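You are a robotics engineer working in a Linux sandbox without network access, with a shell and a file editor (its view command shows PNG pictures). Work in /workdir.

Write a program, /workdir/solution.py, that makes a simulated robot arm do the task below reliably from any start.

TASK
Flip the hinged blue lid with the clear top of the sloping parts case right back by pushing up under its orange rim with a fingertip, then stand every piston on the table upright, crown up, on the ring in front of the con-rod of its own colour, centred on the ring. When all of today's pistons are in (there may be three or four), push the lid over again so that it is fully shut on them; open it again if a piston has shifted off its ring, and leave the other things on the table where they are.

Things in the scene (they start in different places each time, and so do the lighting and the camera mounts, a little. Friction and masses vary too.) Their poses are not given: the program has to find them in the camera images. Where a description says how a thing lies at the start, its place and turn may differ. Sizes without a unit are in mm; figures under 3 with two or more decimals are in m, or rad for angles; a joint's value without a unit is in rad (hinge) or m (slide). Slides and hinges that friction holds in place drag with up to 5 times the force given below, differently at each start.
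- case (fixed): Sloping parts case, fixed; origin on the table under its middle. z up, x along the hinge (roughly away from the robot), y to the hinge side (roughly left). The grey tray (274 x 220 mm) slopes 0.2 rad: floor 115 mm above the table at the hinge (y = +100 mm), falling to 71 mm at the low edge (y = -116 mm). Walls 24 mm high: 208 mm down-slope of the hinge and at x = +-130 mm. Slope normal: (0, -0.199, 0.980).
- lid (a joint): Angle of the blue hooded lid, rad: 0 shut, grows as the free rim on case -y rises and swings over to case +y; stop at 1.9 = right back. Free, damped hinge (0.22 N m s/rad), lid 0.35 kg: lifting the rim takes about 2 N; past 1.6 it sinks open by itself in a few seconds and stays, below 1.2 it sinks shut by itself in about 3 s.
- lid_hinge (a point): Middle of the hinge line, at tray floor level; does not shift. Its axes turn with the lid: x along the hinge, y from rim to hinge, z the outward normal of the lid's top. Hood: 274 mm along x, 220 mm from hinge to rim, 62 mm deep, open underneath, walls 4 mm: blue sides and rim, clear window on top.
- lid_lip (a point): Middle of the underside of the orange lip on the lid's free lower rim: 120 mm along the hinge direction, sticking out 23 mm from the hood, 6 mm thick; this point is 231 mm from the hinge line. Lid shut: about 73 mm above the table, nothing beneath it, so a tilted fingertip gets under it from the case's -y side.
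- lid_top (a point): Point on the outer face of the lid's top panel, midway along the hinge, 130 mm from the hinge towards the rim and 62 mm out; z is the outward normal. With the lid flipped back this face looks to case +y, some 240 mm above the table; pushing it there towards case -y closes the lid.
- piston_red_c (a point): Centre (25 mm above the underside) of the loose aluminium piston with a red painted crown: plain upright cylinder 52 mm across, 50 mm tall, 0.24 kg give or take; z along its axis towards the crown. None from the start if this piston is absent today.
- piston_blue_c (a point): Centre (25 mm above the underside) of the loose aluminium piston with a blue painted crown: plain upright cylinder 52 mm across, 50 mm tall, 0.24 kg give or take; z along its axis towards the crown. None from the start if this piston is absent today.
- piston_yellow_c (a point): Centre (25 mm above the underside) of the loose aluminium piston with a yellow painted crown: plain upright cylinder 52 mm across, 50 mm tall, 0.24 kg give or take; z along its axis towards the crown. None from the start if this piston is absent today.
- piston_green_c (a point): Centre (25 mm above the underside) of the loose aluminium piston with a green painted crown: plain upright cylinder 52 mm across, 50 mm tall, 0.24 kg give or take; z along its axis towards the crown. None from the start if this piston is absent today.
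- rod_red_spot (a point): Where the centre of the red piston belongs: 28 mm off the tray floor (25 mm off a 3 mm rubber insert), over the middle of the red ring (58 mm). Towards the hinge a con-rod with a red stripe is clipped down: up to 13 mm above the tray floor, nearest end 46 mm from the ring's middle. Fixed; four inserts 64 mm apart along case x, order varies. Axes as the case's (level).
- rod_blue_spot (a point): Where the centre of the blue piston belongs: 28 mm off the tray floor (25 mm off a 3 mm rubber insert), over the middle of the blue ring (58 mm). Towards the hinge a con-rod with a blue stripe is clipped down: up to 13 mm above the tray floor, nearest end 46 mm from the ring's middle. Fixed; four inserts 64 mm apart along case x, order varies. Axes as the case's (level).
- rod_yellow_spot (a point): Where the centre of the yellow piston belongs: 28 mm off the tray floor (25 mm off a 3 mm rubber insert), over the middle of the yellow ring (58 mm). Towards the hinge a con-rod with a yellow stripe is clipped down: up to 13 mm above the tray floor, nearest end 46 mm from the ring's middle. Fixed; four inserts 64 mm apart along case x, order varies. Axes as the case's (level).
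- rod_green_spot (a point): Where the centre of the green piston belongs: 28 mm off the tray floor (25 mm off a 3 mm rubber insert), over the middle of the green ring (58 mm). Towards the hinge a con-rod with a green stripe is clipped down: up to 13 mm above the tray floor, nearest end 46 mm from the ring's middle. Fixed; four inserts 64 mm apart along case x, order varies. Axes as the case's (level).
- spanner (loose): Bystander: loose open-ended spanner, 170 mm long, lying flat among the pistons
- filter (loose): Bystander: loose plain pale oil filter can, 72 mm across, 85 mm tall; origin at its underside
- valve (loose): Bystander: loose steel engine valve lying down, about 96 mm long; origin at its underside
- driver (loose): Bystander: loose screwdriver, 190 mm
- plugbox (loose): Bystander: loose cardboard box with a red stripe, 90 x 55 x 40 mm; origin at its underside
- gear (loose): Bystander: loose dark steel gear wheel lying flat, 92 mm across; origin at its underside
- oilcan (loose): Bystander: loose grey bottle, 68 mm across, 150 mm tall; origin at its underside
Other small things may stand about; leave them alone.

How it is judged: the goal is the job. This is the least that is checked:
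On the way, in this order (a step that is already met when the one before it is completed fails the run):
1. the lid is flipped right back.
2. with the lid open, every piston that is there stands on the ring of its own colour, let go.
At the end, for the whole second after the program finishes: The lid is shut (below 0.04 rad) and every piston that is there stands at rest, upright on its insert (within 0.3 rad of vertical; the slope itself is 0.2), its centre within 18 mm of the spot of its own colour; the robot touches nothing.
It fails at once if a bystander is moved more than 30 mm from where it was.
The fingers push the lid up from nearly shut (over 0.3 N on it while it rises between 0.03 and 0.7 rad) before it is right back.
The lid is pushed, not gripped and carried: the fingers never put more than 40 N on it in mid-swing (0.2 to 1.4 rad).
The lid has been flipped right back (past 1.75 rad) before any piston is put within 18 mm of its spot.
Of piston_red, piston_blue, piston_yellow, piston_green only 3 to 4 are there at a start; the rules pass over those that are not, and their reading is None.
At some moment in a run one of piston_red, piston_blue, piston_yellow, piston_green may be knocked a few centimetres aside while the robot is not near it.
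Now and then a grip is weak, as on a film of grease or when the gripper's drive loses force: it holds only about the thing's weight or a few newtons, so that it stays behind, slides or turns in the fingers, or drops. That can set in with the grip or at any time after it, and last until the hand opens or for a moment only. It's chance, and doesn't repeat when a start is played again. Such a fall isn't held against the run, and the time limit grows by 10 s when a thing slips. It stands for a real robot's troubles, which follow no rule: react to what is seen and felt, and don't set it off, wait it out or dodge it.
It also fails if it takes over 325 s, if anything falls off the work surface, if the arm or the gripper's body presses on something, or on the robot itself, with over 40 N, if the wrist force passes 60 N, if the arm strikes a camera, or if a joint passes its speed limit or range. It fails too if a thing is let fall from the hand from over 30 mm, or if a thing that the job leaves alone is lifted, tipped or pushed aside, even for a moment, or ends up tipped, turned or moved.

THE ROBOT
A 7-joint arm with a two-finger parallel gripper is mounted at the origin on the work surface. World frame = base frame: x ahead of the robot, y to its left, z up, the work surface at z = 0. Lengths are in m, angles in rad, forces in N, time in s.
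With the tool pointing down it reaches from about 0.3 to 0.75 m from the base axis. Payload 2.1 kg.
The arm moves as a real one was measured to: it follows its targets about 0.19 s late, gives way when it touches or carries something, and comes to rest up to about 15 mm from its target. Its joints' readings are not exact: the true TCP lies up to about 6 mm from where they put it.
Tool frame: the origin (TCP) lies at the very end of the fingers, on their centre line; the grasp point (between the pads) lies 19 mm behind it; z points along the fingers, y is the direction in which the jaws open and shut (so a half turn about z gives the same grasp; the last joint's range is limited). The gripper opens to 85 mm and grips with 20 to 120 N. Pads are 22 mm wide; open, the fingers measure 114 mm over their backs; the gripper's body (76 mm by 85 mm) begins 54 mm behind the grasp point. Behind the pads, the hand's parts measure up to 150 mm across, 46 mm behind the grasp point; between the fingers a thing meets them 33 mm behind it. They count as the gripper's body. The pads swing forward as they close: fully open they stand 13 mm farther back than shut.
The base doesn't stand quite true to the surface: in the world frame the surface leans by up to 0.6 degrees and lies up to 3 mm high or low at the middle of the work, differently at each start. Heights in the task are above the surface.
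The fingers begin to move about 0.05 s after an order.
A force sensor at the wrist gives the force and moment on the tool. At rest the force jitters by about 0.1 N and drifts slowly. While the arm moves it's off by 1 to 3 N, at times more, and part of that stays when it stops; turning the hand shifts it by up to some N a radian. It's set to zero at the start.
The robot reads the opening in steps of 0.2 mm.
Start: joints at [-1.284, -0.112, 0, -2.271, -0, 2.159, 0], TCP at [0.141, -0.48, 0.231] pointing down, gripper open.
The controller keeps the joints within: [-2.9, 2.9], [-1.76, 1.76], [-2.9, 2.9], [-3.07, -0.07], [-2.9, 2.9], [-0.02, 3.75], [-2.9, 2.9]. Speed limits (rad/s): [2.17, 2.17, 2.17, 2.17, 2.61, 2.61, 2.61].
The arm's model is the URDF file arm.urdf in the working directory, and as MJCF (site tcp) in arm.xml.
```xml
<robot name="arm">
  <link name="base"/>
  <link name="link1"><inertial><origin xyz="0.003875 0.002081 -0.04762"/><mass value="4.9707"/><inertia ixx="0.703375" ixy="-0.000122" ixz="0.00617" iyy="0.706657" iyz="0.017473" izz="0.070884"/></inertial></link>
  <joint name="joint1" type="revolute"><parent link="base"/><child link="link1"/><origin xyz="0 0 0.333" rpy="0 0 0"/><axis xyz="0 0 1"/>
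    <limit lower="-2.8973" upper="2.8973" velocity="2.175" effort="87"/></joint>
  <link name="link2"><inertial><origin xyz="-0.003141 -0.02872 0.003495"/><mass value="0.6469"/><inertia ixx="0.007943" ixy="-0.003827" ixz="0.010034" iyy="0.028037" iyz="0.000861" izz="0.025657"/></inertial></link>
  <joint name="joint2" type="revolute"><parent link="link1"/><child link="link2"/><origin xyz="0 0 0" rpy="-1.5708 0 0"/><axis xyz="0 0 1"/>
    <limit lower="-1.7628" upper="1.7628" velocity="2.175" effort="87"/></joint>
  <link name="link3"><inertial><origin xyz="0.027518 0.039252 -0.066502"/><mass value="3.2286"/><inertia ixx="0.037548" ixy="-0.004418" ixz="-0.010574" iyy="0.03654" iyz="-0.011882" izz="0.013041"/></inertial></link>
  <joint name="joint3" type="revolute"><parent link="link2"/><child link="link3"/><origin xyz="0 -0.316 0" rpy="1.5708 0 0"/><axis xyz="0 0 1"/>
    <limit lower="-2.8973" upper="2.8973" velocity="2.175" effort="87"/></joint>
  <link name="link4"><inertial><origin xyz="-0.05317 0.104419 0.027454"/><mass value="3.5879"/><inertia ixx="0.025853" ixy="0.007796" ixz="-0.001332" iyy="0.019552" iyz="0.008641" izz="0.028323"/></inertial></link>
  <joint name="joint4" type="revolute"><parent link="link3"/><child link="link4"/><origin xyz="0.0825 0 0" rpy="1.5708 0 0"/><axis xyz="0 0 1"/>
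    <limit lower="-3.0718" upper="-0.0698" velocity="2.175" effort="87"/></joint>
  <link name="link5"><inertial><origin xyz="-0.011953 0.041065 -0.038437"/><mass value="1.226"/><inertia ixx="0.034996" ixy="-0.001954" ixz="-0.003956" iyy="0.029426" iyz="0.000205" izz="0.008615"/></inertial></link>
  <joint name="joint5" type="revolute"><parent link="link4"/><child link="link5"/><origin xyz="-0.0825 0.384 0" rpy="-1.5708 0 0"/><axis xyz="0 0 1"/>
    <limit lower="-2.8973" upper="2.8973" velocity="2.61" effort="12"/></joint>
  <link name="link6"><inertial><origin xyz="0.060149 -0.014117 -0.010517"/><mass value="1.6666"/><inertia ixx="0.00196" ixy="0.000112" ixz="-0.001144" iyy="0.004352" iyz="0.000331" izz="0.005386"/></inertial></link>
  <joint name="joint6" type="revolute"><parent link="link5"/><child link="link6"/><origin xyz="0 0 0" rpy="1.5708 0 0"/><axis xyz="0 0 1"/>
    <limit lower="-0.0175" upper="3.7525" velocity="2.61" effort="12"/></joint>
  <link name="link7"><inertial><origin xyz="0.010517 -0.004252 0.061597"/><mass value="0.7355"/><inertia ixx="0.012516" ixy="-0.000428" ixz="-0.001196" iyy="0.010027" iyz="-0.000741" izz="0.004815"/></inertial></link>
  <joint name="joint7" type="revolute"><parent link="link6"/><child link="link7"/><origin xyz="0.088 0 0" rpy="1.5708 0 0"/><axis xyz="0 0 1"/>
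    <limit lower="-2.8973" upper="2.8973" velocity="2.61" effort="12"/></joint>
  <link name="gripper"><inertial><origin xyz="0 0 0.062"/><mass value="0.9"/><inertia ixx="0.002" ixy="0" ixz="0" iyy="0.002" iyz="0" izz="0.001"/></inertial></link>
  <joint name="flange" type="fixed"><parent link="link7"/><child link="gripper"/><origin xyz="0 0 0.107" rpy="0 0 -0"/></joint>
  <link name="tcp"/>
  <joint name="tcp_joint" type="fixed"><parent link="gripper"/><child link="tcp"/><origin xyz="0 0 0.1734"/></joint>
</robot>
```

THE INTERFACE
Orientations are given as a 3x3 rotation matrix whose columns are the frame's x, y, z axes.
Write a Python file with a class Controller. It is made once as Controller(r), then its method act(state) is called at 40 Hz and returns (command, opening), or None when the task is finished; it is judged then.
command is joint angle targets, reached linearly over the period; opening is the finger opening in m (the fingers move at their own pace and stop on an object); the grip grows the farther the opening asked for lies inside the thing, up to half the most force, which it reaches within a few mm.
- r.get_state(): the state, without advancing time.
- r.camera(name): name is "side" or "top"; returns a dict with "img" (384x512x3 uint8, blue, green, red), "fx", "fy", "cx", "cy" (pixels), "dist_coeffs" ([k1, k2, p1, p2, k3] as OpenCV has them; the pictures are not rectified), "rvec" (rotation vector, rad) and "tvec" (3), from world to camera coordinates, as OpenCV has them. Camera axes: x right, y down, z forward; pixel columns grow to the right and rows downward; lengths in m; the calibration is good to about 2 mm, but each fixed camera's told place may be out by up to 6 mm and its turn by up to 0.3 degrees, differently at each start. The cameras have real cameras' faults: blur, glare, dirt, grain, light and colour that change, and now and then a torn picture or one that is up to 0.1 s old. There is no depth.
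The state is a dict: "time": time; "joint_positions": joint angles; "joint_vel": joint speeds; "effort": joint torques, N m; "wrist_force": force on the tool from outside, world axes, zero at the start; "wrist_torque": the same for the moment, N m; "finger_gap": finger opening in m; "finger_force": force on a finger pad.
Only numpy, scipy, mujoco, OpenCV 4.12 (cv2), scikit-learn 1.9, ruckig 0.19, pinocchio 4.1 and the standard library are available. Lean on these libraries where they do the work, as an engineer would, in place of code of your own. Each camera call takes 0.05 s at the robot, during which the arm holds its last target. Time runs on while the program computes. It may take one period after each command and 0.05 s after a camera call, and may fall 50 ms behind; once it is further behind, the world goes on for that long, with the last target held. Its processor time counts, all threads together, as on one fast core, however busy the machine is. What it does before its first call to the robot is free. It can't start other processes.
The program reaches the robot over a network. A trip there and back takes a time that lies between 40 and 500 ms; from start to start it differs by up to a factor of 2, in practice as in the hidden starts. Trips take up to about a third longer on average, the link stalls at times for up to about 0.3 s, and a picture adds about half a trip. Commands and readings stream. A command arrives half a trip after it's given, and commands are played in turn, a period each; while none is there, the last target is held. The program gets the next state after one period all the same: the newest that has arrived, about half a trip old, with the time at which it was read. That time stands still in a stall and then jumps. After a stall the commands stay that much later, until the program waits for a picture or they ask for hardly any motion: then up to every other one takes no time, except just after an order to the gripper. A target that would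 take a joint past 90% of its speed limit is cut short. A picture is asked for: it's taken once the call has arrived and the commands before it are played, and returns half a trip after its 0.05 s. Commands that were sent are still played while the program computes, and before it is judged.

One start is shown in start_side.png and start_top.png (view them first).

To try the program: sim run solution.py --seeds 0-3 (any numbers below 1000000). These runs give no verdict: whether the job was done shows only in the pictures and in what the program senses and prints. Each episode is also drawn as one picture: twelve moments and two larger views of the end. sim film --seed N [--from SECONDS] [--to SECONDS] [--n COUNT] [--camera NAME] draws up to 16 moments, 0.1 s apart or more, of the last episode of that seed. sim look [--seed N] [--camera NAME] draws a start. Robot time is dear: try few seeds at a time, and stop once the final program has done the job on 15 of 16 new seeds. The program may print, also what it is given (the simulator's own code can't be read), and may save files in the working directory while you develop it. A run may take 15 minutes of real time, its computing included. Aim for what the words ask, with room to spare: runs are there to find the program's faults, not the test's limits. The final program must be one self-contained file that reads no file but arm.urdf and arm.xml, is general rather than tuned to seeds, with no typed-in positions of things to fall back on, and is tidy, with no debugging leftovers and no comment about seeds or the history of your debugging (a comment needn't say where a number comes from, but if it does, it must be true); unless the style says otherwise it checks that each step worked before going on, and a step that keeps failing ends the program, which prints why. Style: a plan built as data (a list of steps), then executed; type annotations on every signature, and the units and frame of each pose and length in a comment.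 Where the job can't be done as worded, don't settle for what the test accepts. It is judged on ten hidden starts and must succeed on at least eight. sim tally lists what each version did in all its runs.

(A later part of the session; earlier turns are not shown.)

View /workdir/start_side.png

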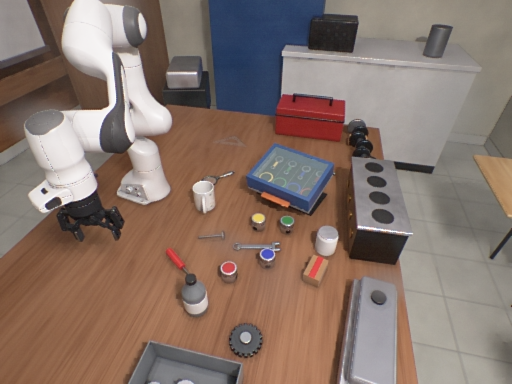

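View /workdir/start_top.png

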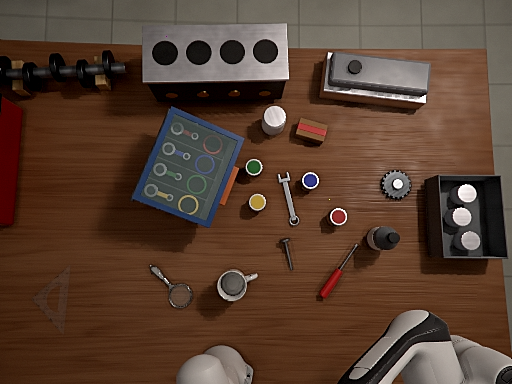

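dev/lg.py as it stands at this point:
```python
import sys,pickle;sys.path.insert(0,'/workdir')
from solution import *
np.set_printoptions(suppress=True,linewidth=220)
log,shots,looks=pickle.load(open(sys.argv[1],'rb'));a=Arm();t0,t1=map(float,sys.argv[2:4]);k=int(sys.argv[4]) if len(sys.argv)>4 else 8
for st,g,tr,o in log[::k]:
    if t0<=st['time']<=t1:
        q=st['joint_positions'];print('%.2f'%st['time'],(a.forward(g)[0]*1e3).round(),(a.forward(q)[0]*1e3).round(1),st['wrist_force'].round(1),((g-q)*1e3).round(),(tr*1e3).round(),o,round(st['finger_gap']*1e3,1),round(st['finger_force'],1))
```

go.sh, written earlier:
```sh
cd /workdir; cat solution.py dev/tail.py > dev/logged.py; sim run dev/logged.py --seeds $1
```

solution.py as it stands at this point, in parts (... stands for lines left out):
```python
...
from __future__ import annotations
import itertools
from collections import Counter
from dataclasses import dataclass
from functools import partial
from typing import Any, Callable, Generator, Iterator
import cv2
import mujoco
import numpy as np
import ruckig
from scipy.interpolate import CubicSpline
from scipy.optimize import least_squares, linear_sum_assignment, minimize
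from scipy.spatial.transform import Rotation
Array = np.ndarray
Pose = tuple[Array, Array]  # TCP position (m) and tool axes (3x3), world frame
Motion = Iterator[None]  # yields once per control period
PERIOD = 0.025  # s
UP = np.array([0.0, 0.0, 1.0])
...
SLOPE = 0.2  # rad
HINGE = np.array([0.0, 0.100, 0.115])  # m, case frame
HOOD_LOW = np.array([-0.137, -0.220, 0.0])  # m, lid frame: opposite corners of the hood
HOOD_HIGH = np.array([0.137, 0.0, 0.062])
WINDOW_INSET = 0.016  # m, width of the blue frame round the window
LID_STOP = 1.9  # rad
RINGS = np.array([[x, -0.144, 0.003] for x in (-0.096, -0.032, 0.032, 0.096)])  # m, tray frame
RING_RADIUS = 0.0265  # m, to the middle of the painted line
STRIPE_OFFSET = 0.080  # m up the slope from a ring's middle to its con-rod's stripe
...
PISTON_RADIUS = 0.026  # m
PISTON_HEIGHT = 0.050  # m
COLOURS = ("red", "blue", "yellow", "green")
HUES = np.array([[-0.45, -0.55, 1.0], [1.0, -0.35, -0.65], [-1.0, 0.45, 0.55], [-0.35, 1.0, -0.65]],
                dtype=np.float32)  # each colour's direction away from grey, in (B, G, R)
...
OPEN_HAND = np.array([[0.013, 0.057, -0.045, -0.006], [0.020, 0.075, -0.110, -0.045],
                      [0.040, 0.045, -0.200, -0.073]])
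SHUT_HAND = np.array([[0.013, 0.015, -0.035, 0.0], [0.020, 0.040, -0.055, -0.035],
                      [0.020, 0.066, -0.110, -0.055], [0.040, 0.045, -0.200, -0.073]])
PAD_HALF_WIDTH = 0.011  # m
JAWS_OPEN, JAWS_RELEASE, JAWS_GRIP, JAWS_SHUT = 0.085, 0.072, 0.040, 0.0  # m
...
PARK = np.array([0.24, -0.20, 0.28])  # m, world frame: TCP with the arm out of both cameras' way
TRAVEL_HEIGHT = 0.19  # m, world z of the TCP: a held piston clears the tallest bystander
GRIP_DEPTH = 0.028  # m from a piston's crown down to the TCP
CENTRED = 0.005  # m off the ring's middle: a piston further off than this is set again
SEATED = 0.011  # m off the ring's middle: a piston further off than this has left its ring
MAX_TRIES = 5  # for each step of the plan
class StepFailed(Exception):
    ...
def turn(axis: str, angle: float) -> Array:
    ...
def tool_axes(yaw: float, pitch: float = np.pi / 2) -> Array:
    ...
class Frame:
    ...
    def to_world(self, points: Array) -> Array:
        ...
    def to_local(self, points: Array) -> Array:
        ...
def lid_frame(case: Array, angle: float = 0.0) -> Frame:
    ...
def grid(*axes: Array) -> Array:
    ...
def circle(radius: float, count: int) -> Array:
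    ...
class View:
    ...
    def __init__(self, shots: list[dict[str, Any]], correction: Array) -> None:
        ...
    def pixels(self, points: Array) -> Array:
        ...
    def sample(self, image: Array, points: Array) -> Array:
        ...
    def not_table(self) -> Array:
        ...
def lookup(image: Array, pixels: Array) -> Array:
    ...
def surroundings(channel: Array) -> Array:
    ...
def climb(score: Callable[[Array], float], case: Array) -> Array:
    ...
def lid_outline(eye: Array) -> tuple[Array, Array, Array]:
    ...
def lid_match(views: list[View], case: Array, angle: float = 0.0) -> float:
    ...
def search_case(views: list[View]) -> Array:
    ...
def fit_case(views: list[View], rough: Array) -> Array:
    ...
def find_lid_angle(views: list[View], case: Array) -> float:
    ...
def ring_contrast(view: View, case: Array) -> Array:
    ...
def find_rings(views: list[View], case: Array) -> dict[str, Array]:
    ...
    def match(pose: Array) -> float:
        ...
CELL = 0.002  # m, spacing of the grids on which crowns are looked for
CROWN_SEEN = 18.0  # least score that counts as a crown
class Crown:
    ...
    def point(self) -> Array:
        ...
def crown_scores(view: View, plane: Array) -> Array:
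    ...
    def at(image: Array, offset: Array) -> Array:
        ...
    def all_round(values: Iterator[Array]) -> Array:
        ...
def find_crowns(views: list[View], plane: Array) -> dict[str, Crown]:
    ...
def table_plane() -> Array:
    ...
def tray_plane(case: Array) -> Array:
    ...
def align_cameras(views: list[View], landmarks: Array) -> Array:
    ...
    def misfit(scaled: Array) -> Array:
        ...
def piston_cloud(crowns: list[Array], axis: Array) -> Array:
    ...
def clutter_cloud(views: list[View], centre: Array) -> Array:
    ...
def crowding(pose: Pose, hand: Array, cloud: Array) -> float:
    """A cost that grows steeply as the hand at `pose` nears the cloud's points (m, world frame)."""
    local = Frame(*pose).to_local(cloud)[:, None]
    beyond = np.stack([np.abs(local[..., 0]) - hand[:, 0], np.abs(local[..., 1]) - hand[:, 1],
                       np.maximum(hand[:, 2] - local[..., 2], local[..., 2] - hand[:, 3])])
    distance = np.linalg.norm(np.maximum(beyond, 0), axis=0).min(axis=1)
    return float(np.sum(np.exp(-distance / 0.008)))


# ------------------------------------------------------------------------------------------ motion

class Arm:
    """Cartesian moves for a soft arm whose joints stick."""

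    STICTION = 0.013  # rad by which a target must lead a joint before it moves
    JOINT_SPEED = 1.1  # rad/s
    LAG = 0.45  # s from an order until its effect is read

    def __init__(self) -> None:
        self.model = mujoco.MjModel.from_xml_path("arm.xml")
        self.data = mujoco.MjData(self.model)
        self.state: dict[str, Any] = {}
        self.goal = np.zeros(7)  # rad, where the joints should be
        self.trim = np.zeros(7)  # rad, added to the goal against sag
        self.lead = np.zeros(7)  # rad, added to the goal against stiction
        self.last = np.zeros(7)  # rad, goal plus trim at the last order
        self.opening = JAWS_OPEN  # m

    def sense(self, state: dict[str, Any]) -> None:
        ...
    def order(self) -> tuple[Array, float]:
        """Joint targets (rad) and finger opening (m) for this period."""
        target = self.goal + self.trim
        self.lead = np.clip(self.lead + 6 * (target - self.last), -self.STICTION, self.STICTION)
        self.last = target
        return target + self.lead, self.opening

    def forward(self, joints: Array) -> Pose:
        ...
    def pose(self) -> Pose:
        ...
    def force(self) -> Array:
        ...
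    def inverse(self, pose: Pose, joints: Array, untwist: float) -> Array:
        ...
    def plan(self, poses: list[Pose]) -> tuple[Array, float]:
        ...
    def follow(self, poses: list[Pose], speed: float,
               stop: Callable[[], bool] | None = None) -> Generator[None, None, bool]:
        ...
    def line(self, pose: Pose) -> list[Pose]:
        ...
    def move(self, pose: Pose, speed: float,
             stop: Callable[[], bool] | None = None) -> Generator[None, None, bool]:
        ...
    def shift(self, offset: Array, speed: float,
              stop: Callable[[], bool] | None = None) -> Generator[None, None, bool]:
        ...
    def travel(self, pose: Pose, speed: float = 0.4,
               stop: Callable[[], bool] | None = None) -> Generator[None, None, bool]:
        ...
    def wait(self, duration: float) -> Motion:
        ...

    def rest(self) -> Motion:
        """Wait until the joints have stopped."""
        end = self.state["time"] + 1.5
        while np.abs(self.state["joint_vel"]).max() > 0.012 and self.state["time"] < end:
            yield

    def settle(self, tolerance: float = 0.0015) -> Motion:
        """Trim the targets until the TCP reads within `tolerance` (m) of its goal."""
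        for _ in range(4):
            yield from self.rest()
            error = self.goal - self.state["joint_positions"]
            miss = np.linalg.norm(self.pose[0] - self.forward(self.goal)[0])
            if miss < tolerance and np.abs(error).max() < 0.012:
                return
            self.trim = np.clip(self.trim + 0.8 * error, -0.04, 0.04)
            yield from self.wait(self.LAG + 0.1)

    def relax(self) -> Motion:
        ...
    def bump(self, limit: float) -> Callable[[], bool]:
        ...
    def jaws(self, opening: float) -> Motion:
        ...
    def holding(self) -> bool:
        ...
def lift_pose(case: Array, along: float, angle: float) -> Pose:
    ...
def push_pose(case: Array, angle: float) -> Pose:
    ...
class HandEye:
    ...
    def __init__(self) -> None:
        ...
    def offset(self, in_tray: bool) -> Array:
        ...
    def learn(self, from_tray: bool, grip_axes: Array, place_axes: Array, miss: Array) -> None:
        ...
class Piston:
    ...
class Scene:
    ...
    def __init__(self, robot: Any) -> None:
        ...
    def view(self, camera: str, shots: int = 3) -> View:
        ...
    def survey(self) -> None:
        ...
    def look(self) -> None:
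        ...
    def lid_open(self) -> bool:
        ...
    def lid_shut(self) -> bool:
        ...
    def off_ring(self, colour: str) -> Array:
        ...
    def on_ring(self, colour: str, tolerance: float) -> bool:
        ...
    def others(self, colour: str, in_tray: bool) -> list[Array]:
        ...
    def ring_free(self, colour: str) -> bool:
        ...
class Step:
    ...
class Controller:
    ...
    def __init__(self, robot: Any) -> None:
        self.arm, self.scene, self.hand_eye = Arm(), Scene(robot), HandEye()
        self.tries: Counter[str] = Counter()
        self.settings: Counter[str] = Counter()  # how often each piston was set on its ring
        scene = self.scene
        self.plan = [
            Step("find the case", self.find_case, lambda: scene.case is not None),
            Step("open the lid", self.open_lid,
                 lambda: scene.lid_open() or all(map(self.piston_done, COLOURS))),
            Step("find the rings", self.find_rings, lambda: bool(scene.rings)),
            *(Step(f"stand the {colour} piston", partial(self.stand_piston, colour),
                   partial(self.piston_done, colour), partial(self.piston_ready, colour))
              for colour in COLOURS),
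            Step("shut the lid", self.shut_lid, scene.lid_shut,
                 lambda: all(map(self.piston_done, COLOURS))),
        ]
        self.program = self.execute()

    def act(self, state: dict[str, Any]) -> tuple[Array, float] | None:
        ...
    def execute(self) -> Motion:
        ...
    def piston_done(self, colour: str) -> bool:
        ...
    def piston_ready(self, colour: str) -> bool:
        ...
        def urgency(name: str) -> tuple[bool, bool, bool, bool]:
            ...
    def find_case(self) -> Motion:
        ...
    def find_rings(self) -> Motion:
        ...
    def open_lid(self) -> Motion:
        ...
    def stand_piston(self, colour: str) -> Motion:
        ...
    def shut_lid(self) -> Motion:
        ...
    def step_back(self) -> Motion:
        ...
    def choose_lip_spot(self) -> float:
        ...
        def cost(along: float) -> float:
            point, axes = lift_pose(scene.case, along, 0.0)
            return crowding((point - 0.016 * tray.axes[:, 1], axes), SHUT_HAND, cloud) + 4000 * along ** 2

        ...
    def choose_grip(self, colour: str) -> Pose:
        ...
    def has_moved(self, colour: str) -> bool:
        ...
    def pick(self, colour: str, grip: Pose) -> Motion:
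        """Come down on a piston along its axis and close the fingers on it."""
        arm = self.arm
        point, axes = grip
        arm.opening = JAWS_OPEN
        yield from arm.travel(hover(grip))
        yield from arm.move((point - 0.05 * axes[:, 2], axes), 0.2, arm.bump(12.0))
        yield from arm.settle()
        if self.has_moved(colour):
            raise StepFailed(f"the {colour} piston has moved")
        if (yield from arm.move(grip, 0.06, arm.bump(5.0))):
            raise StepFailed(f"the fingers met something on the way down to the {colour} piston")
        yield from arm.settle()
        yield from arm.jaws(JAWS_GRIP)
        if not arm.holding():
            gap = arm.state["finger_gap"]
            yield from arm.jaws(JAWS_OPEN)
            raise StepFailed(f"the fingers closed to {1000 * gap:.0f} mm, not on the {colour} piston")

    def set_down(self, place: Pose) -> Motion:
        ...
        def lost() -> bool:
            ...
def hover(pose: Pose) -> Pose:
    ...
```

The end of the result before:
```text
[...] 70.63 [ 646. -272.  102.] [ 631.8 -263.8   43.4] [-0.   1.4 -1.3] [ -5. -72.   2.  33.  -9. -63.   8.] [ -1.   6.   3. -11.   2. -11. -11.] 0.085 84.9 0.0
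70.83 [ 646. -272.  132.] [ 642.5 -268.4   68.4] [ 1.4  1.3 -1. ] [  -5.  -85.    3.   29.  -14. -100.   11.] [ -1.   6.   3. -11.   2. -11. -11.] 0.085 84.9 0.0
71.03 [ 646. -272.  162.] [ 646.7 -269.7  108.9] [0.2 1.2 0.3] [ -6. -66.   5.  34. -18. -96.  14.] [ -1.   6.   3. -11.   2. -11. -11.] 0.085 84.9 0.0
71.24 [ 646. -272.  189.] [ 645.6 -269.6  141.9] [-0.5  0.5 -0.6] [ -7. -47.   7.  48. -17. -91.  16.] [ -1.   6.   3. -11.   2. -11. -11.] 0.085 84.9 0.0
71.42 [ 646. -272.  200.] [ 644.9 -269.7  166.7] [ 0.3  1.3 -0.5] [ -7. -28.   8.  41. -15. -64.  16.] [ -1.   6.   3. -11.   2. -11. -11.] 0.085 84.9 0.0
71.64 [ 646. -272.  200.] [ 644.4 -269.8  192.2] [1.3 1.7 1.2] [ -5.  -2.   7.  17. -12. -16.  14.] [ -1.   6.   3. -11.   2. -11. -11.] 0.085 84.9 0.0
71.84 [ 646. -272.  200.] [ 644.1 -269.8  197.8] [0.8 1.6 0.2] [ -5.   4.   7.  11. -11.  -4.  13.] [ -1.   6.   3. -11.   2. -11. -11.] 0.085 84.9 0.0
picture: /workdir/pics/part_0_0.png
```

```bash
cd /workdir; python - <<'E'
s=open('solution.py').read()
s=s.replace("""    STICTION = 0.013  # rad by which a target must lead a joint before it moves
""","")
s=s.replace("""        self.lead = np.zeros(7)  # rad, added to the goal against stiction
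""","""        self.lead = np.zeros(7)  # rad, added to the goal against stiction
        self.stiction: Array | None = None  # rad by which a target must lead each joint to move it
""")
s=s.replace("""        self.lead = np.clip(self.lead + 6 * (target - self.last), -self.STICTION, self.STICTION)
""","""        if self.stiction is not None:
            most = 0.75 * self.stiction  # leading by too much would make the joints hunt
            self.lead = np.clip(self.lead + 4 * (target - self.last), -most, most)
""")
s=s.replace('''    def settle(self''','''    def measure_stiction(self) -> Motion:
        """Rock every joint a little and see how far short it stops from either side."""
        home, shortfalls = self.goal, []
        for start, end in ((0.0, 0.06), (0.06, 0.0)):  # rad
            for share in np.linspace(0, 1, 20):
                self.goal = home + start + (end - start) * share
                yield
            yield from self.wait(2 * self.LAG)
            yield from self.rest()
            shortfalls.append(self.goal - self.state["joint_positions"])
        self.stiction = np.clip((shortfalls[0] - shortfalls[1]) / 2, 0.0, 0.025)

    def settle(self''')
s=s.replace("""            Step("open the lid",""","""            Step("measure the joints' stiction", self.arm.measure_stiction,
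                 lambda: self.arm.stiction is not None),
            Step("open the lid",""")
s=s.replace("""        yield from arm.move((point - 0.05 * axes[:, 2], axes), 0.2, arm.bump(12.0))
        yield from arm.settle()
        if self.has_moved(colour):
            raise StepFailed(f"the {colour} piston has moved")
""","""        yield from arm.settle(0.005)
        if self.has_moved(colour):
            raise StepFailed(f"the {colour} piston has moved")
        if (yield from arm.move((point - 0.05 * axes[:, 2], axes), 0.12, arm.bump(8.0))):
            raise StepFailed(f"the hand met something above the {colour} piston")
        yield from arm.settle(0.002)
""")
s=s.replace("""            return crowding((point - 0.016 * tray.axes[:, 1], axes), SHUT_HAND, cloud) + 4000 * along ** 2
""","""            stretch = max(np.linalg.norm(point[:2]) - 0.66, 0.0)  # m
            return (crowding((point - 0.016 * tray.axes[:, 1], axes), SHUT_HAND, cloud)
                    + 4000 * along ** 2 + 1000 * stretch)
""")
open('solution.py','w').write(s)
s=open('dev/tail.py').read()
s=s.replace(";print(n)",";print(n,np.round(s.arm.stiction*1e3))")
open('dev/tail.py','w').write(s)
E
time bash dev/go.sh 0-1
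```

```text
seed 0: ran (318.88 s, 3.95 s of it while the program computed)
  peaks (forces smoothed over 0.04 s; joint_speed as a share of its limit): {'wrist_N': 10.94, 'joint_speed': 0.49}
  printed:
      0.0 s: find the case
          lid 0.005 {'red': [0.647, -0.075], 'blue': [0.584, -0.358], 'yellow': [0.435, -0.319], 'green': [0.472, -0.042]} [0. 0. 0. 0.]
      0.1 s: measure the joints' stiction
      9.3 s: open the lid
          lid 1.900 {'red': [0.647, -0.075], 'blue': [0.584, -0.358], 'yellow': [0.435, -0.319], 'green': [0.472, -0.042]} [0. 0. 0. 0.]
     31.6 s: find the rings
     33.2 s: stand the red piston
          lid 1.900 {'red': [-74.0, 15.0], 'blue': [0.584, -0.358], 'yellow': [0.435, -0.319], 'green': [0.472, -0.042]} [0. 0. 0. 0.]
     58.6 s: stand the red piston
          lid 1.900 {'red': [3.0, -2.0], 'blue': [0.584, -0.358], 'yellow': [0.435, -0.319], 'green': [0.472, -0.042]} [0. 0. 0. 0.]
    set 3.4 mm off the ring's middle
     90.1 s: stand the yellow piston
          lid 1.900 {'red': [3.0, -2.0], 'blue': [0.584, -0.358], 'yellow': [-14.0, 1.0], 'green': [0.472, -0.042]} [0. 0. 0. 0.]
    set 14.1 mm off the ring's middle
    118.2 s: stand the yellow piston
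          lid 1.900 {'red': [7.0, -4.0], 'blue': [0.584, -0.358], 'yellow': [7.0, -2.0], 'green': [0.472, -0.042]} [ 1.7  0.6 -3.2 -2.6]
    set 7.7 mm off the ring's middle
    144.0 s: stand the blue piston
    failed: the piston slipped out of the fingers
          lid 1.900 {'red': [7.0, -4.0], 'blue': [0.591, -0.356], 'yellow': [7.0, -2.0], 'green': [0.472, -0.042]} [ 1.7  0.6 -3.2 -2.6]
    164.9 s: stand the blue piston
    failed: the piston found no footing, 51 mm above its place
          lid 1.900 {'red': [6.0, -4.0], 'blue': [0.581, -0.346], 'yellow': [7.0, -2.0], 'green': [0.472, -0.042]} [ 1.7  0.6 -3.2 -2.6]
    202.2 s: stand the blue piston
    failed: the piston found no footing, 52 mm above its place
          lid 1.900 {'red': [5.0, -4.0], 'blue': [0.569, -0.336], 'yellow': [7.0, -2.0], 'green': [0.472, -0.042]} [ 1.7  0.6 -3.2 -2.6]
    239.7 s: stand the blue piston
    failed: the piston found no footing, 52 mm above its place
          lid 1.900 {'red': [4.0, -4.0], 'blue': [0.558, -0.325], 'yellow': [7.0, -2.0], 'green': [0.472, -0.042]} [ 1.7  0.6 -3.2 -2.6]
    276.3 s: stand the blue piston
    failed: the piston found no footing, 53 mm above its place
          lid 1.900 {'red': [3.0, -4.0], 'blue': [0.546, -0.314], 'yellow': [7.0, -2.0], 'green': [0.472, -0.042]} [ 1.7  0.6 -3.2 -2.6]
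    giving up: cannot stand the blue piston: the piston found no footing, 53 mm above its place
    /workdir/dev/runs/1799216920_17478.pkl [ 0. 17.  0. 12. 15. 15.  6.]
seed 1: ran (136.53 s, 2.14 s of it while the program computed)
  peaks (forces smoothed over 0.04 s; joint_speed as a share of its limit): {'wrist_N': 11.95, 'joint_speed': 0.45}
  printed:
      0.0 s: find the case
          lid 0.000 {'red': [0.496, -0.108], 'blue': [0.646, -0.272], 'yellow': [0.419, -0.31], 'green': [0.621, -0.041]} [0. 0. 0. 0.]
      0.1 s: measure the joints' stiction
      7.9 s: open the lid
          lid 1.885 {'red': [0.496, -0.108], 'blue': [0.646, -0.272], 'yellow': [0.419, -0.31], 'green': [0.62, -0.041]} [0. 0. 0. 0.]
     29.6 s: find the rings
     30.9 s: stand the blue piston
          lid 1.885 {'red': [0.496, -0.108], 'blue': [-15.0, 3.0], 'yellow': [0.381, -0.253], 'green': [0.62, -0.041]} [0. 0. 0. 0.]
    set 15.4 mm off the ring's middle
     56.5 s: stand the blue piston
    failed: the fingers closed to 40 mm, not on the blue piston
          lid 1.885 {'red': [0.496, -0.108], 'blue': [-13.0, -1.0], 'yellow': [0.381, -0.253], 'green': [0.62, -0.041]} [ 3.8 -5.4 -3.4 -7.3]
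     75.7 s: stand the blue piston
    failed: the fingers closed to 40 mm, not on the blue piston
          lid 1.885 {'red': [0.496, -0.108], 'blue': [-11.0, -6.0], 'yellow': [0.381, -0.253], 'green': [0.62, -0.041]} [ 3.8 -5.4 -3.4 -7.3]
     94.8 s: stand the blue piston
    failed: the fingers closed to 42 mm, not on the blue piston
          lid 1.885 {'red': [0.496, -0.108], 'blue': [-10.0, -9.0], 'yellow': [0.381, -0.253], 'green': [0.62, -0.041]} [ 3.8 -5.4 -3.4 -7.3]
    113.9 s: stand the blue piston
    failed: the fingers closed to 42 mm, not on the blue piston
          lid 1.885 {'red': [0.496, -0.108], 'blue': [-8.0, -20.0], 'yellow': [0.381, -0.253], 'green': [0.62, -0.041]} [ 3.8 -5.4 -3.4 -7.3]
    giving up: cannot stand the blue piston: the fingers closed to 42 mm, not on the blue piston
    /workdir/dev/runs/1799216636_17480.pkl [ 0. 17.  0. 12. 15. 15.  6.]
seed 0 drawn, picture: /workdir/pics/film_21_0.png
seed 1 drawn, picture: /workdir/pics/film_21_1.png
2 run

real	8m3.213s
user	0m0.047s
sys	0m0.023s
```

```bash
cd /workdir; cat > dev/ident.py <<'E'
import sys,pickle;sys.path.insert(0,'/workdir')
from solution import *
np.set_printoptions(suppress=True,linewidth=220,precision=2)
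a=Arm();m,d=a.model,a.data
def get(f):
    L=pickle.load(open(f,'rb'))[0]
    if len(L[0])==3: C=np.array([l[1]+l[2] for l in L])
    else:
        T=np.array([l[1]+l[2] for l in L]);C=T.copy();lead=np.zeros(7);most=.75e-3*np.array([0,17,0,12,15,15,6]);k=4
        if '391' in f: most=.013;k=6
        for i in range(1,len(T)):
            if i>400 or '391' in f: lead=np.clip(lead+k*(T[i]-T[i-1]),-most,most)
            C[i]+=lead
    return [l[0] for l in L],C
for f in sys.argv[1:]:
    S,C=get(f);Q=np.array([s['joint_positions'] for s in S]);V=np.array([s['joint_vel'] for s in S]);E=np.array([s['effort'] for s in S]);t=np.array([s['time'] for s in S])
    Js=[];G=[]
    for q in Q:
        d.qpos[:]=q;mujoco.mj_forward(m,d);J=np.zeros((6,7));mujoco.mj_jacSite(m,d,J[:3],J[3:],0);Js.append(J);G.append(d.qfrc_bias.copy())
    Js=np.array(Js);G=np.array(G)
    for lag in (4,6,8):
      for off in (0,.1734):
        A=[];b=[]
        for i in range(440,len(Q),2):
            if np.abs(V[i]).max()>.25 or np.abs(C[i]-C[i-12]).max()>.06 or np.ptp(np.diff(t[i-12:i+1]))>.04:continue
            J=Js[i].copy();R=a.forward(Q[i])[1];J[:3]+=np.cross(J[3:].T,-off*R[:,2]).T
            e=C[i-lag]-Q[i];v=V[i];Kt=J[:3].T@J[:3];Kr=J[3:].T@J[3:]
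            A.append(np.column_stack([Kt@e,Kr@e,np.diag(e),-Kt@v,-Kr@v,-np.diag(v),np.eye(7)]));b.append(E[i]-G[i])
        A=np.vstack(A);b=np.concatenate(b);x=np.linalg.lstsq(A,b,rcond=None)[0];print(lag,off,x,'res',(A@x-b).std().round(3),b.std().round(3))
    Z=E-G
    print('fric',[ (np.median(Z[(V[:,j]>.02)&(V[:,j]<.2),j]).round(2).item(),np.median(Z[(V[:,j]<-.02)&(V[:,j]>-.2),j]).round(2).item()) for j in range(7)])
E
python dev/ident.py dev/e1.pkl dev/runs/*391*.pkl dev/runs/*17478.pkl;  python dev/lg.py dev/runs/*17478.pkl 33 56 12
```

```text
4 0 [219.25  -1.77  61.46  63.33  34.78   8.3   36.69  22.01  13.27  38.14  -1.65  13.91  15.97   7.81  -0.57   7.72   2.19   2.07  -0.02  -0.45   0.13   0.19  -0.16   0.05  -0.08] res 0.394 1.168
4 0.1734 [317.96   7.56  43.05  35.82  40.78  19.02  37.55  24.82   8.5   60.98   1.01   9.11  10.47  10.85   2.54   8.05   3.91   1.    -0.08  -0.3   -0.04   0.17  -0.07   0.08  -0.01] res 0.303 1.168
6 0 [250.55  -0.75  65.97  63.44  35.41   9.73  36.44  22.15  14.81  34.94  -1.43  13.07  14.08   6.51   0.69   6.54   1.68   2.2   -0.04  -0.39   0.13   0.06  -0.16   0.01  -0.05] res 0.339 1.168
6 0.1734 [368.65  11.29  45.42  31.35  42.93  22.4   35.57  24.82   9.34  56.79   1.41   8.66   8.64   9.37   4.27   6.33   3.48   1.32  -0.12  -0.2   -0.05   0.01  -0.04   0.02   0.04] res 0.195 1.168
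8 0 [270.91   0.06  67.52  64.06  36.34  10.88  36.7   22.45  16.06  26.73  -1.2   11.3   12.31   4.96   1.76   5.35   1.11   2.06  -0.03  -0.36   0.15  -0.03  -0.15  -0.03  -0.03] res 0.305 1.168
8 0.1734 [399.09  14.09  45.56  29.57  45.12  24.6   34.39  24.86  10.35  44.16   1.53   7.8    7.71   7.27   5.39   4.77   2.88   1.52  -0.13  -0.13  -0.05  -0.11  -0.02  -0.02   0.08] res 0.098 1.168
fric [(0.89, -1.11), (-0.24, -2.71), (1.01, -0.65), (1.72, 0.13), (0.81, -0.81), (0.78, -0.63), (0.32, -0.31)]
4 0 [ 62.31 -11.67  58.94  60.94  34.18  27.63  47.79  24.    19.21   9.09  -4.15  12.09  15.16  -2.32   1.88   6.72  -0.28   1.95   0.21  -0.64   0.32   0.72   0.     0.14   0.01] res 1.121 1.537
4 0.1734 [ 83.97 -10.51  49.2   51.8   30.62  25.57  49.35  26.57  18.69  14.61  -4.26   9.44  12.76  -3.74   1.26   7.     0.35   1.99   0.18  -0.64   0.35   0.72   0.02   0.14   0.01] res 1.115 1.537
6 0 [108.27 -14.21  63.72  70.7   37.57  25.66  49.29  26.6   20.87  13.5   -4.05  11.95  15.41  -1.08   1.91   6.6    0.2    1.64   0.23  -0.53   0.3    0.62  -0.01   0.14   0.  ] res 1.007 1.537
6 0.1734 [140.75 -11.48  49.44  57.62  34.33  23.13  51.4   29.51  19.73  19.98  -3.96   8.74  12.58  -2.15   1.4    6.7    0.75   1.71   0.19  -0.53   0.34   0.63   0.01   0.14   0.01] res 0.996 1.537
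8 0 [264.31  -6.47  62.11  69.77  38.41  26.25  39.38  24.92  17.95  25.93  -1.4    9.29  12.19   1.26   3.83   4.86   1.6    1.     0.21  -0.08   0.21   0.2   -0.06   0.06   0.03] res 0.489 1.537
8 0.1734 [323.59   3.19  35.63  47.36  39.35  22.84  42.16  27.26  14.27  32.47  -0.3    5.39   9.18   2.31   3.96   3.95   1.5    1.21   0.15  -0.07   0.25   0.24  -0.     0.06   0.07] res 0.433 1.537
fric [(0.84, -0.9), (0.2, -2.1), (1.01, -0.62), (1.7, 0.31), (0.86, -0.65), (0.82, -0.7), (0.32, -0.31)]
4 0 [83.79 -8.22 56.58 49.63 40.77 24.04 41.75 23.1  18.63  6.02 -4.47 20.58 13.77 19.46  3.97  6.36  1.94  8.3  -0.13 -0.93  0.04  0.86 -0.    0.25  0.08] res 0.865 1.396
4 0.1734 [100.63  -4.07  52.14  41.61  42.75  24.17  41.73  23.78  17.31   9.96  -4.37  20.09  11.99  19.14   3.39   5.87   2.03   8.97  -0.1   -0.93   0.07   0.86   0.01   0.25   0.08] res 0.864 1.396
6 0 [123.99  -8.06  56.67  56.45  42.26  24.87  41.39  25.04  18.94  10.86  -4.1   19.35  14.11  18.43   4.08   5.34   2.31   7.77  -0.17  -0.74  -0.01   0.72  -0.01   0.22   0.08] res 0.779 1.396
6 0.1734 [150.77  -1.93  50.1   44.09  45.54  24.65  41.26  25.86  17.02  16.21  -3.78  18.47  11.67  17.83   3.54   5.17   2.38   8.41  -0.11  -0.74   0.04   0.71   0.01   0.22   0.09] res 0.776 1.396
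8 0 [206.83  -2.27  55.36  60.22  42.45  28.57  37.2   24.14  16.96  19.1   -2.25  16.76  13.18  15.36   5.01   3.18   2.58   5.84  -0.26  -0.38  -0.12   0.38  -0.03   0.11   0.09] res 0.569 1.396
8 0.1734 [253.25   8.14  44.46  39.71  48.2   28.21  36.8   25.    13.64  26.3   -1.46  15.31   9.9   14.2    4.74   3.71   2.52   6.32  -0.16  -0.37  -0.04   0.36   0.01   0.11   0.09] res 0.556 1.396
fric [(0.68, -1.21), (-1.1, -2.78), (0.67, -0.75), (1.94, 0.58), (0.86, -0.75), (0.92, -0.61), (0.32, -0.31)]
33.42 [ 249. -199.  278.] [ 236.  -195.1  278.9] [-1.6 -0.7  0.1] [ 4. 37. 10. 13.  8. 37.  3.] [0. 0. 0. 0. 0. 0. 0.] 0.085 84.9 0.0
33.72 [ 328. -183.  263.] [ 243.6 -197.9  277.6] [-2.6 -0.7 -0.2] [ 55. 262.  95. 118. 101. 134. 116.] [0. 0. 0. 0. 0. 0. 0.] 0.085 84.9 0.0
34.02 [ 421. -156.  244.] [ 304.4 -186.   269.7] [-3.2 -1.1  2.6] [ 59. 375. 129. 234. 103. 103. 173.] [0. 0. 0. 0. 0. 0. 0.] 0.085 84.9 0.0
34.32 [ 507. -126.  224.] [ 399.2 -158.6  249.4] [-1.3 -1.  -1.9] [ 37. 327.  93. 276.  44.  28. 173.] [0. 0. 0. 0. 0. 0. 0.] 0.085 84.9 0.0
34.61 [588. -97. 205.] [ 481.2 -131.6  227.7] [-2.6 -1.5 -0. ] [ 49. 310.  54. 329.   5. -27. 179.] [0. 0. 0. 0. 0. 0. 0.] 0.085 84.9 0.0
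34.92 [643. -76. 191.] [ 564.1 -100.6  204.9] [-1.6  0.5 -0.5] [ 44. 234.  15. 296.  -5. -67. 121.] [0. 0. 0. 0. 0. 0. 0.] 0.085 84.9 0.0
35.22 [647. -75. 190.] [626.9 -77.7 184. ] [-0.5 -0.   0. ] [  6.  53.   4.  97.  -5. -45.  31.] [0. 0. 0. 0. 0. 0. 0.] 0.085 84.9 0.0
35.51 [647. -75. 190.] [643.1 -75.  178.2] [-1.2 -0.8 -0.2] [ -2.  -4.   4.  25.  -5. -25.  11.] [0. 0. 0. 0. 0. 0. 0.] 0.085 84.9 0.0
35.83 [647. -75. 190.] [644.2 -75.1 180.6] [-1.6 -0.2 -0.3] [ -2.  -4.   4.  18.  -5. -19.  10.] [ -1.  -3.   3.  15.  -4. -15.   8.] 0.085 84.9 0.0
36.12 [647. -75. 190.] [650.3 -76.3 190.4] [-1.3 -0.4  0.5] [-2. -4.  4. -4. -3. -7.  5.] [ -1.  -3.   3.  15.  -4. -15.   8.] 0.085 84.9 0.0
36.41 [647. -75. 190.] [651.8 -76.5 193.5] [-1.3  0.1 -0.6] [ -2.  -3.   4. -12.  -3.  -2.   4.] [ -3.  -6.   7.   6.  -7. -17.  11.] 0.085 84.9 0.0
36.71 [647. -75. 190.] [647.3 -75.9 190.8] [-1.7 -0.2 -0.4] [-2. -3.  3. -8. -1.  9.  1.] [ -3.  -6.   7.   6.  -7. -17.  11.] 0.085 84.9 0.0
37.25 [647. -75. 187.] [646.8 -75.8 190.4] [-1.3 -0.3 -0.1] [ -1.   0.   3. -11.  -1.  17.   1.] [ -3.  -6.   7.   6.  -7. -17.  11.] 0.085 84.9 0.0
37.55 [647. -75. 159.] [644.2 -75.5 187.1] [-1.1 -1.   0.1] [ -0.  31.   1. -32.  -1.  76.   1.] [ -3.  -6.   7.   6.  -7. -17.  11.] 0.085 84.9 0.0
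37.85 [647. -75. 123.] [638.6 -74.6 158.6] [-2.  -0.6  0.7] [  2.  50.  -1. -29.  -2. 109.   1.] [ -3.  -6.   7.   6.  -7. -17.  11.] 0.085 84.9 0.0
38.15 [647. -75.  88.] [638.2 -74.3 122.1] [-1.7 -0.3  0.1] [  3.  55.  -3. -18.  -2. 106.   2.] [ -3.  -6.   7.   6.  -7. -17.  11.] 0.085 84.9 0.0
38.46 [647. -75.  72.] [637.6 -73.9  86.1] [-1.2 -0.4  0.2] [ 4. 28. -3. -3. -1. 64.  2.] [ -3.  -6.   7.   6.  -7. -17.  11.] 0.085 84.9 0.0
38.75 [647. -75.  72.] [637.3 -73.7  64.7] [-0.9  0.  -0.8] [ 4. -7. -3.  1. -1. 27.  2.] [ -3.  -6.   7.   6.  -7. -17.  11.] 0.085 84.9 0.0
39.06 [647. -75.  72.] [637.7 -73.8  63.8] [-1.  -0.2 -0.1] [ 4. -9. -3.  1. -1. 24.  2.] [  0. -13.   4.   6.  -7.   2.  13.] 0.085 84.9 0.0
39.36 [647. -75.  72.] [650.4 -75.3  75.3] [-1.3  0.4  0.4] [ 4.  1. -3. -6.  0. -1.  1.] [  0. -13.   4.   6.  -7.   2.  13.] 0.085 84.9 0.0
39.65 [647. -75.  72.] [654.4 -75.6  85. ] [-1.6  0.1 -0.5] [ 3. 15. -3. -7.  0. -1.  1.] [ 3. -1.  1.  1. -7.  2. 14.] 0.085 84.9 0.0
39.95 [647. -75.  72.] [644.7 -74.2  71. ] [-1.7  0.  -0.9] [ 3.  3. -3.  7.  0. -1.  0.] [ 3. -1.  1.  1. -7.  2. 14.] 0.085 84.9 0.0
40.24 [647. -75.  72.] [639.  -73.3  59. ] [-1.2 -0.2  0.3] [  3. -14.  -3.   9.   0.  -1.  -0.] [  5. -12.  -2.   8.  -7.   1.  14.] 0.085 84.9 0.0
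40.55 [647. -75.  72.] [655.8 -75.4  77.3] [ 0.2 -0.   0.9] [  3.  -2.  -3. -14.   1.  -9.  -0.] [  5. -12.  -2.   8.  -7.   1.  14.] 0.085 84.9 0.0
40.85 [647. -75.  72.] [663.6 -76.3  93.2] [-2.   0.  -0.7] [  3.  18.  -3. -20.   1.  -9.  -0.] [ 7.  2. -4. -8. -7. -6. 13.] 0.085 84.9 0.0
41.15 [647. -75.  72.] [642.1 -73.7  70.8] [-2.9 -0.  -0.5] [ 2.  4. -3.  8.  1.  8. -0.] [ 7.  2. -4. -8. -7. -6. 13.] 0.085 84.9 0.0
41.45 [647. -75.  72.] [628.5 -71.9  48.4] [-0.8 -0.3  0.1] [  3. -22.  -3.  21.   1.   9.  -0.] [ 7.  2. -4. -8. -7. -6. 13.] 0.085 84.9 0.0
41.75 [647. -75.  61.] [628.5 -71.9  48.4] [-1.2  0.1 -0.3] [ 3. -4. -4. 19.  1. 28. -0.] [ 7.  2. -4. -8. -7. -6. 13.] 0.085 84.9 0.0
42.06 [647. -75.  43.] [631.1 -72.2  47.7] [-0.8 -0.4  0.3] [ 4. 26. -5. 20.  0. 49. -0.] [ 7.  2. -4. -8. -7. -6. 13.] 0.085 84.9 0.0
42.35 [647. -75.  26.] [631.2 -72.   32.3] [-1.  -0.6 -0.3] [ 4. 29. -6. 22. -0. 48.  0.] [ 7.  2. -4. -8. -7. -6. 13.] 0.085 84.9 0.0
42.66 [647. -75.  22.] [632.5 -71.9  16.6] [-0.8 -0.4 -0.3] [ 4.  8. -6. 23. -0. 19.  0.] [ 7.  2. -4. -8. -7. -6. 13.] 0.085 84.9 0.0
42.94 [647. -75.  22.] [633.9 -72.   12.4] [-1.4  0.  -0.2] [ 4. -1. -6. 21.  0.  7.  0.] [ 7.  2. -4. -8. -7. -6. 13.] 0.085 84.9 0.0
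43.23 [647. -75.  22.] [634.7 -72.1  12.9] [-1.3 -0.1  0.2] [ 4. -1. -6. 20.  0.  7.  0.] [11.  1. -9.  8. -7.  0. 13.] 0.085 84.9 0.0
43.55 [647. -75.  22.] [647.9 -74.1  21.8] [-1.3 -0.2 -0.2] [ 3. -2. -4. -2.  1. -0. -0.] [11.  1. -9.  8. -7.  0. 13.] 0.085 84.9 0.0
43.83 [647. -75.  22.] [649.2 -74.2  22.9] [-1.4 -0.1  0.2] [ 3. -2. -4. -4.  1. -0. -0.] [ 13.  -0. -12.   5.  -6.  -0.  13.] 0.085 84.9 0.0
44.15 [647. -75.  22.] [647.  -74.7  20.7] [-1.2 -0.5 -0.3] [ 1. -3. -1. -1.  1. -0. -0.] [ 13.  -0. -12.   5.  -6.  -0.  13.] 0.085 84.9 0.0
44.44 [647. -75.  22.] [646.9 -74.6  20.6] [-1.4 -0.2 -0.5] [ 0. -3. -1. -1.  1. -0. -0.] [ 13.  -0. -12.   5.  -6.  -0.  13.] 0.04 78.4 0.0
44.76 [647. -75.  22.] [647.  -74.9  20.9] [-1.9 -0.2 -1. ] [ 0. -2. -0. -1.  1. -0. -1.] [ 13.  -0. -12.   5.  -6.  -0.  13.] 0.04 50.7 63.8
45.05 [647. -75.  27.] [647.  -74.9  20.9] [-1.4 -0.5  1.9] [  0. -13.  -0.  -2.   1. -10.  -1.] [ 13.  -0. -12.   5.  -6.  -0.  13.] 0.04 50.7 64.2
45.35 [647. -75.  65.] [647.3 -74.9  21.4] [-1.6 -0.5 -2.8] [  0. -79.   0.  -4.   3. -74.  -2.] [ 13.  -0. -12.   5.  -6.  -0.  13.] 0.04 50.7 63.8
45.56 [647. -75. 109.] [648.2 -75.1  33.3] [-2.  -1.3 -2.7] [   0. -130.   -0.    8.    5. -140.   -3.] [ 13.  -0. -12.   5.  -6.  -0.  13.] 0.04 50.7 63.8
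45.93 [647. -75. 154.] [655.6 -76.4  92.5] [-1.6  0.  -2.3] [   1.  -98.   -1.   24.    7. -143.   -4.] [ 13.  -0. -12.   5.  -6.  -0.  13.] 0.04 50.7 63.8
46.25 [647. -75. 187.] [654.6 -76.6 138.1] [-1.  -0.4 -2.3] [   1.  -67.   -1.   35.    8. -122.   -5.] [ 13.  -0. -12.   5.  -6.  -0.  13.] 0.04 50.7 63.8
46.54 [647. -75. 190.] [653.6 -76.6 179.6] [-1.4  0.2 -1.5] [  1. -16.  -1.   9.   8. -45.  -5.] [ 13.  -0. -12.   5.  -6.  -0.  13.] 0.04 50.7 63.8
46.83 [647. -75. 190.] [652.4 -76.4 194. ] [-1.2 -0.3 -2.3] [  0.   4.  -1.   0.   8. -18.  -5.] [ 13.  -0. -12.   5.  -6.  -0.  13.] 0.04 50.7 63.8
47.15 [646. -61. 192.] [651.9 -76.4 193.8] [-1.  -0.2 -2.1] [ 16. -10.   2. -15.  15. -11. -24.] [0. 0. 0. 0. 0. 0. 0.] 0.04 50.7 63.8
47.45 [628.   2. 191.] [647.9 -67.4 188.7] [-1.2 -1.6 -1.7] [  22.  -64.   62.  -88.   72.   11. -153.] [0. 0. 0. 0. 0. 0. 0.] 0.04 50.7 63.8
47.76 [600.  73. 190.] [635.4  -4.7 184.1] [-1.1  0.5 -2.5] [  31.  -94.   65. -127.   95.   27. -193.] [0. 0. 0. 0. 0. 0. 0.] 0.04 50.7 63.8
48.06 [582. 109. 190.] [608.7  67.  185.5] [-1.1  0.5 -2.9] [  21.  -66.   33.  -88.   65.   23. -131.] [0. 0. 0. 0. 0. 0. 0.] 0.04 50.7 63.7
48.35 [582. 110. 190.] [585.9 108.  185.5] [-1.6  0.5 -2. ] [ -4. -25.   4. -26.  17.  12. -39.] [0. 0. 0. 0. 0. 0. 0.] 0.04 50.7 63.7
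48.65 [582. 110. 190.] [582.5 110.2 185.3] [-1.4 -1.1 -1.8] [ -5. -16.   2. -13.  12.   8. -20.] [0. 0. 0. 0. 0. 0. 0.] 0.04 50.7 63.7
48.96 [581. 112. 182.] [582.3 110.2 184.9] [-1.1 -0.8 -1.5] [ -0.  -7.   1. -21.  13.  26. -20.] [0. 0. 0. 0. 0. 0. 0.] 0.04 50.7 63.7
49.26 [581. 112. 179.] [574.4 109.5 171.6] [-2.3 -0.6 -2.4] [  1. -11.   0.   1.  11.  18. -18.] [0. 0. 0. 0. 0. 0. 0.] 0.04 50.7 63.8
49.55 [581. 112. 179.] [573.3 109.3 164.1] [-1.5 -0.8 -2. ] [  1. -20.   0.   7.  11.   6. -17.] [0. 0. 0. 0. 0. 0. 0.] 0.04 50.7 63.8
49.85 [581. 112. 179.] [574.2 109.3 164.7] [-4.3 -0.9 -6. ] [  1. -20.   0.   6.  10.   4. -16.] [  1. -16.   0.   5.   9.   4. -13.] 0.04 50.7 63.8
50.13 [581. 112. 179.] [593.2 111.3 193.8] [-1.8 -0.5 -1.4] [  1.  10.   0. -17.   2. -11.  -3.] [  1. -16.   0.   5.   9.   4. -13.] 0.04 50.7 63.8
50.45 [581. 112. 179.] [593.8 111.4 196.9] [-1.2 -0.7 -1.3] [  1.  16.   0. -17.   2. -11.  -2.] [  2.  -4.   0.  -8.  10.  -4. -16.] 0.04 50.7 63.8
50.73 [581. 112. 179.] [566.9 111.4 160.3] [-2.1 -0.3 -2.9] [ -0. -15.   0.  25.   0.   2.   1.] [  2.  -4.   0.  -8.  10.  -4. -16.] 0.04 50.7 63.8
51.06 [581. 112. 179.] [565.6 111.4 156.5] [-1.8 -1.  -2. ] [ -0. -21.   0.  25.   0.   2.   1.] [  2. -21.   0.  12.  10.  -2. -15.] 0.04 50.7 63.8
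51.36 [581. 112. 179.] [592.  113.1 195.8] [-0.6 -1.  -0.7] [ -0.  13.   0. -19.  -1.  -2.   1.] [  2. -21.   0.  12.  10.  -2. -15.] 0.04 50.7 63.8
51.64 [581. 112. 179.] [593.3 113.1 201.6] [-1.2 -0.8 -1.7] [ -0.  23.   0. -19.  -2.  -2.   1.] [  1.  -2.   1.  -4.   9.  -4. -13.] 0.04 50.7 63.8
51.94 [581. 112. 179.] [570.1 111.9 166.9] [-3.1 -1.3 -4.4] [-0. -7.  0. 19. -2.  5.  1.] [  1.  -2.   1.  -4.   9.  -4. -13.] 0.04 50.7 63.8
52.25 [581. 112. 178.] [566.6 112.  157.4] [-1.9 -0.9 -2.5] [  1. -21.  -0.  19.  -1.  10.   1.] [  1.  -2.   1.  -4.   9.  -4. -13.] 0.04 50.7 63.8
52.55 [581. 115. 166.] [567.8 111.9 157.7] [-1.4 -1.3 -2. ] [ 8. -5. -2.  6.  1. 34.  0.] [  1.  -2.   1.  -4.   9.  -4. -13.] 0.04 50.7 63.8
52.85 [580. 118. 151.] [570.3 112.7 155.3] [-0.8 -0.9 -1.4] [15. 11. -5. -4.  3. 51. -1.] [  1.  -2.   1.  -4.   9.  -4. -13.] 0.04 50.7 63.8
53.15 [579. 121. 136.] [569.1 116.3 139.7] [-1.8 -0.5 -1.4] [16. 10. -7. -2.  5. 49. -3.] [  1.  -2.   1.  -4.   9.  -4. -13.] 0.04 50.7 63.8
53.44 [579. 123. 124.] [568.2 119.4 125.1] [-1.9 -0.7 -1.4] [16.  7. -9.  1.  5. 43. -4.] [  1.  -2.   1.  -4.   9.  -4. -13.] 0.04 50.7 63.8
53.75 [579. 123. 123.] [567.2 122.2 112. ] [-2.1 -1.  -2. ] [ 11. -11. -10.   8.   4.  18.  -4.] [  1.  -2.   1.  -4.   9.  -4. -13.] 0.04 50.7 63.8
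54.05 [567. 122. 111.] [566.6 122.4 110.7] [ 0.3 -1.6  8.7] [-0. -0.  0.  1. -0. -0. -0.] [  1.  -2.   1.  -4.   9.  -4. -13.] 0.04 50.7 64.9
54.35 [567. 122. 111.] [566.6 122.4 110.7] [-0.1 -1.6  9. ] [-0. -0.  0.  1. -0. -0.  0.] [  1.  -2.   1.  -4.   9.  -4. -13.] 0.072 50.7 64.9
54.66 [567. 122. 111.] [556.1 121.7  99.3] [-2.4 -0.6 -0.8] [ -0. -10.   0.  17.  -0.   2.  -0.] [  1.  -2.   1.  -4.   9.  -4. -13.] 0.072 72.1 0.0
54.96 [567. 122. 113.] [555.1 121.7  97.4] [-1.9 -0.6  0.2] [ -0. -15.  -1.  18.  -0.  -2.  -0.] [  1.  -2.   1.  -4.   9.  -4. -13.] 0.072 72.1 0.0
55.26 [570. 116. 142.] [557.8 121.9 100.1] [-3.2 -0.8 -1.3] [ -0. -56. -13.  37.   1. -69.  -1.] [  1.  -2.   1.  -4.   9.  -4. -13.] 0.072 72.1 0.0
55.56 [573. 108. 184.] [572.8 121.5 136.8] [-1.7 -1.1 -1.7] [  -1.  -63.  -28.   48.   -1. -125.   -1.] [  1.  -2.   1.  -4.   9.  -4. -13.] 0.072 72.1 0.0
55.84 [575. 105. 200.] [575.5 113.2 179.7] [-1.9 -0.2  0.8] [ -1. -20. -16.  31.  -2. -67.  -1.] [  1.  -2.   1.  -4.   9.  -4. -13.] 0.072 72.1 0.0
```

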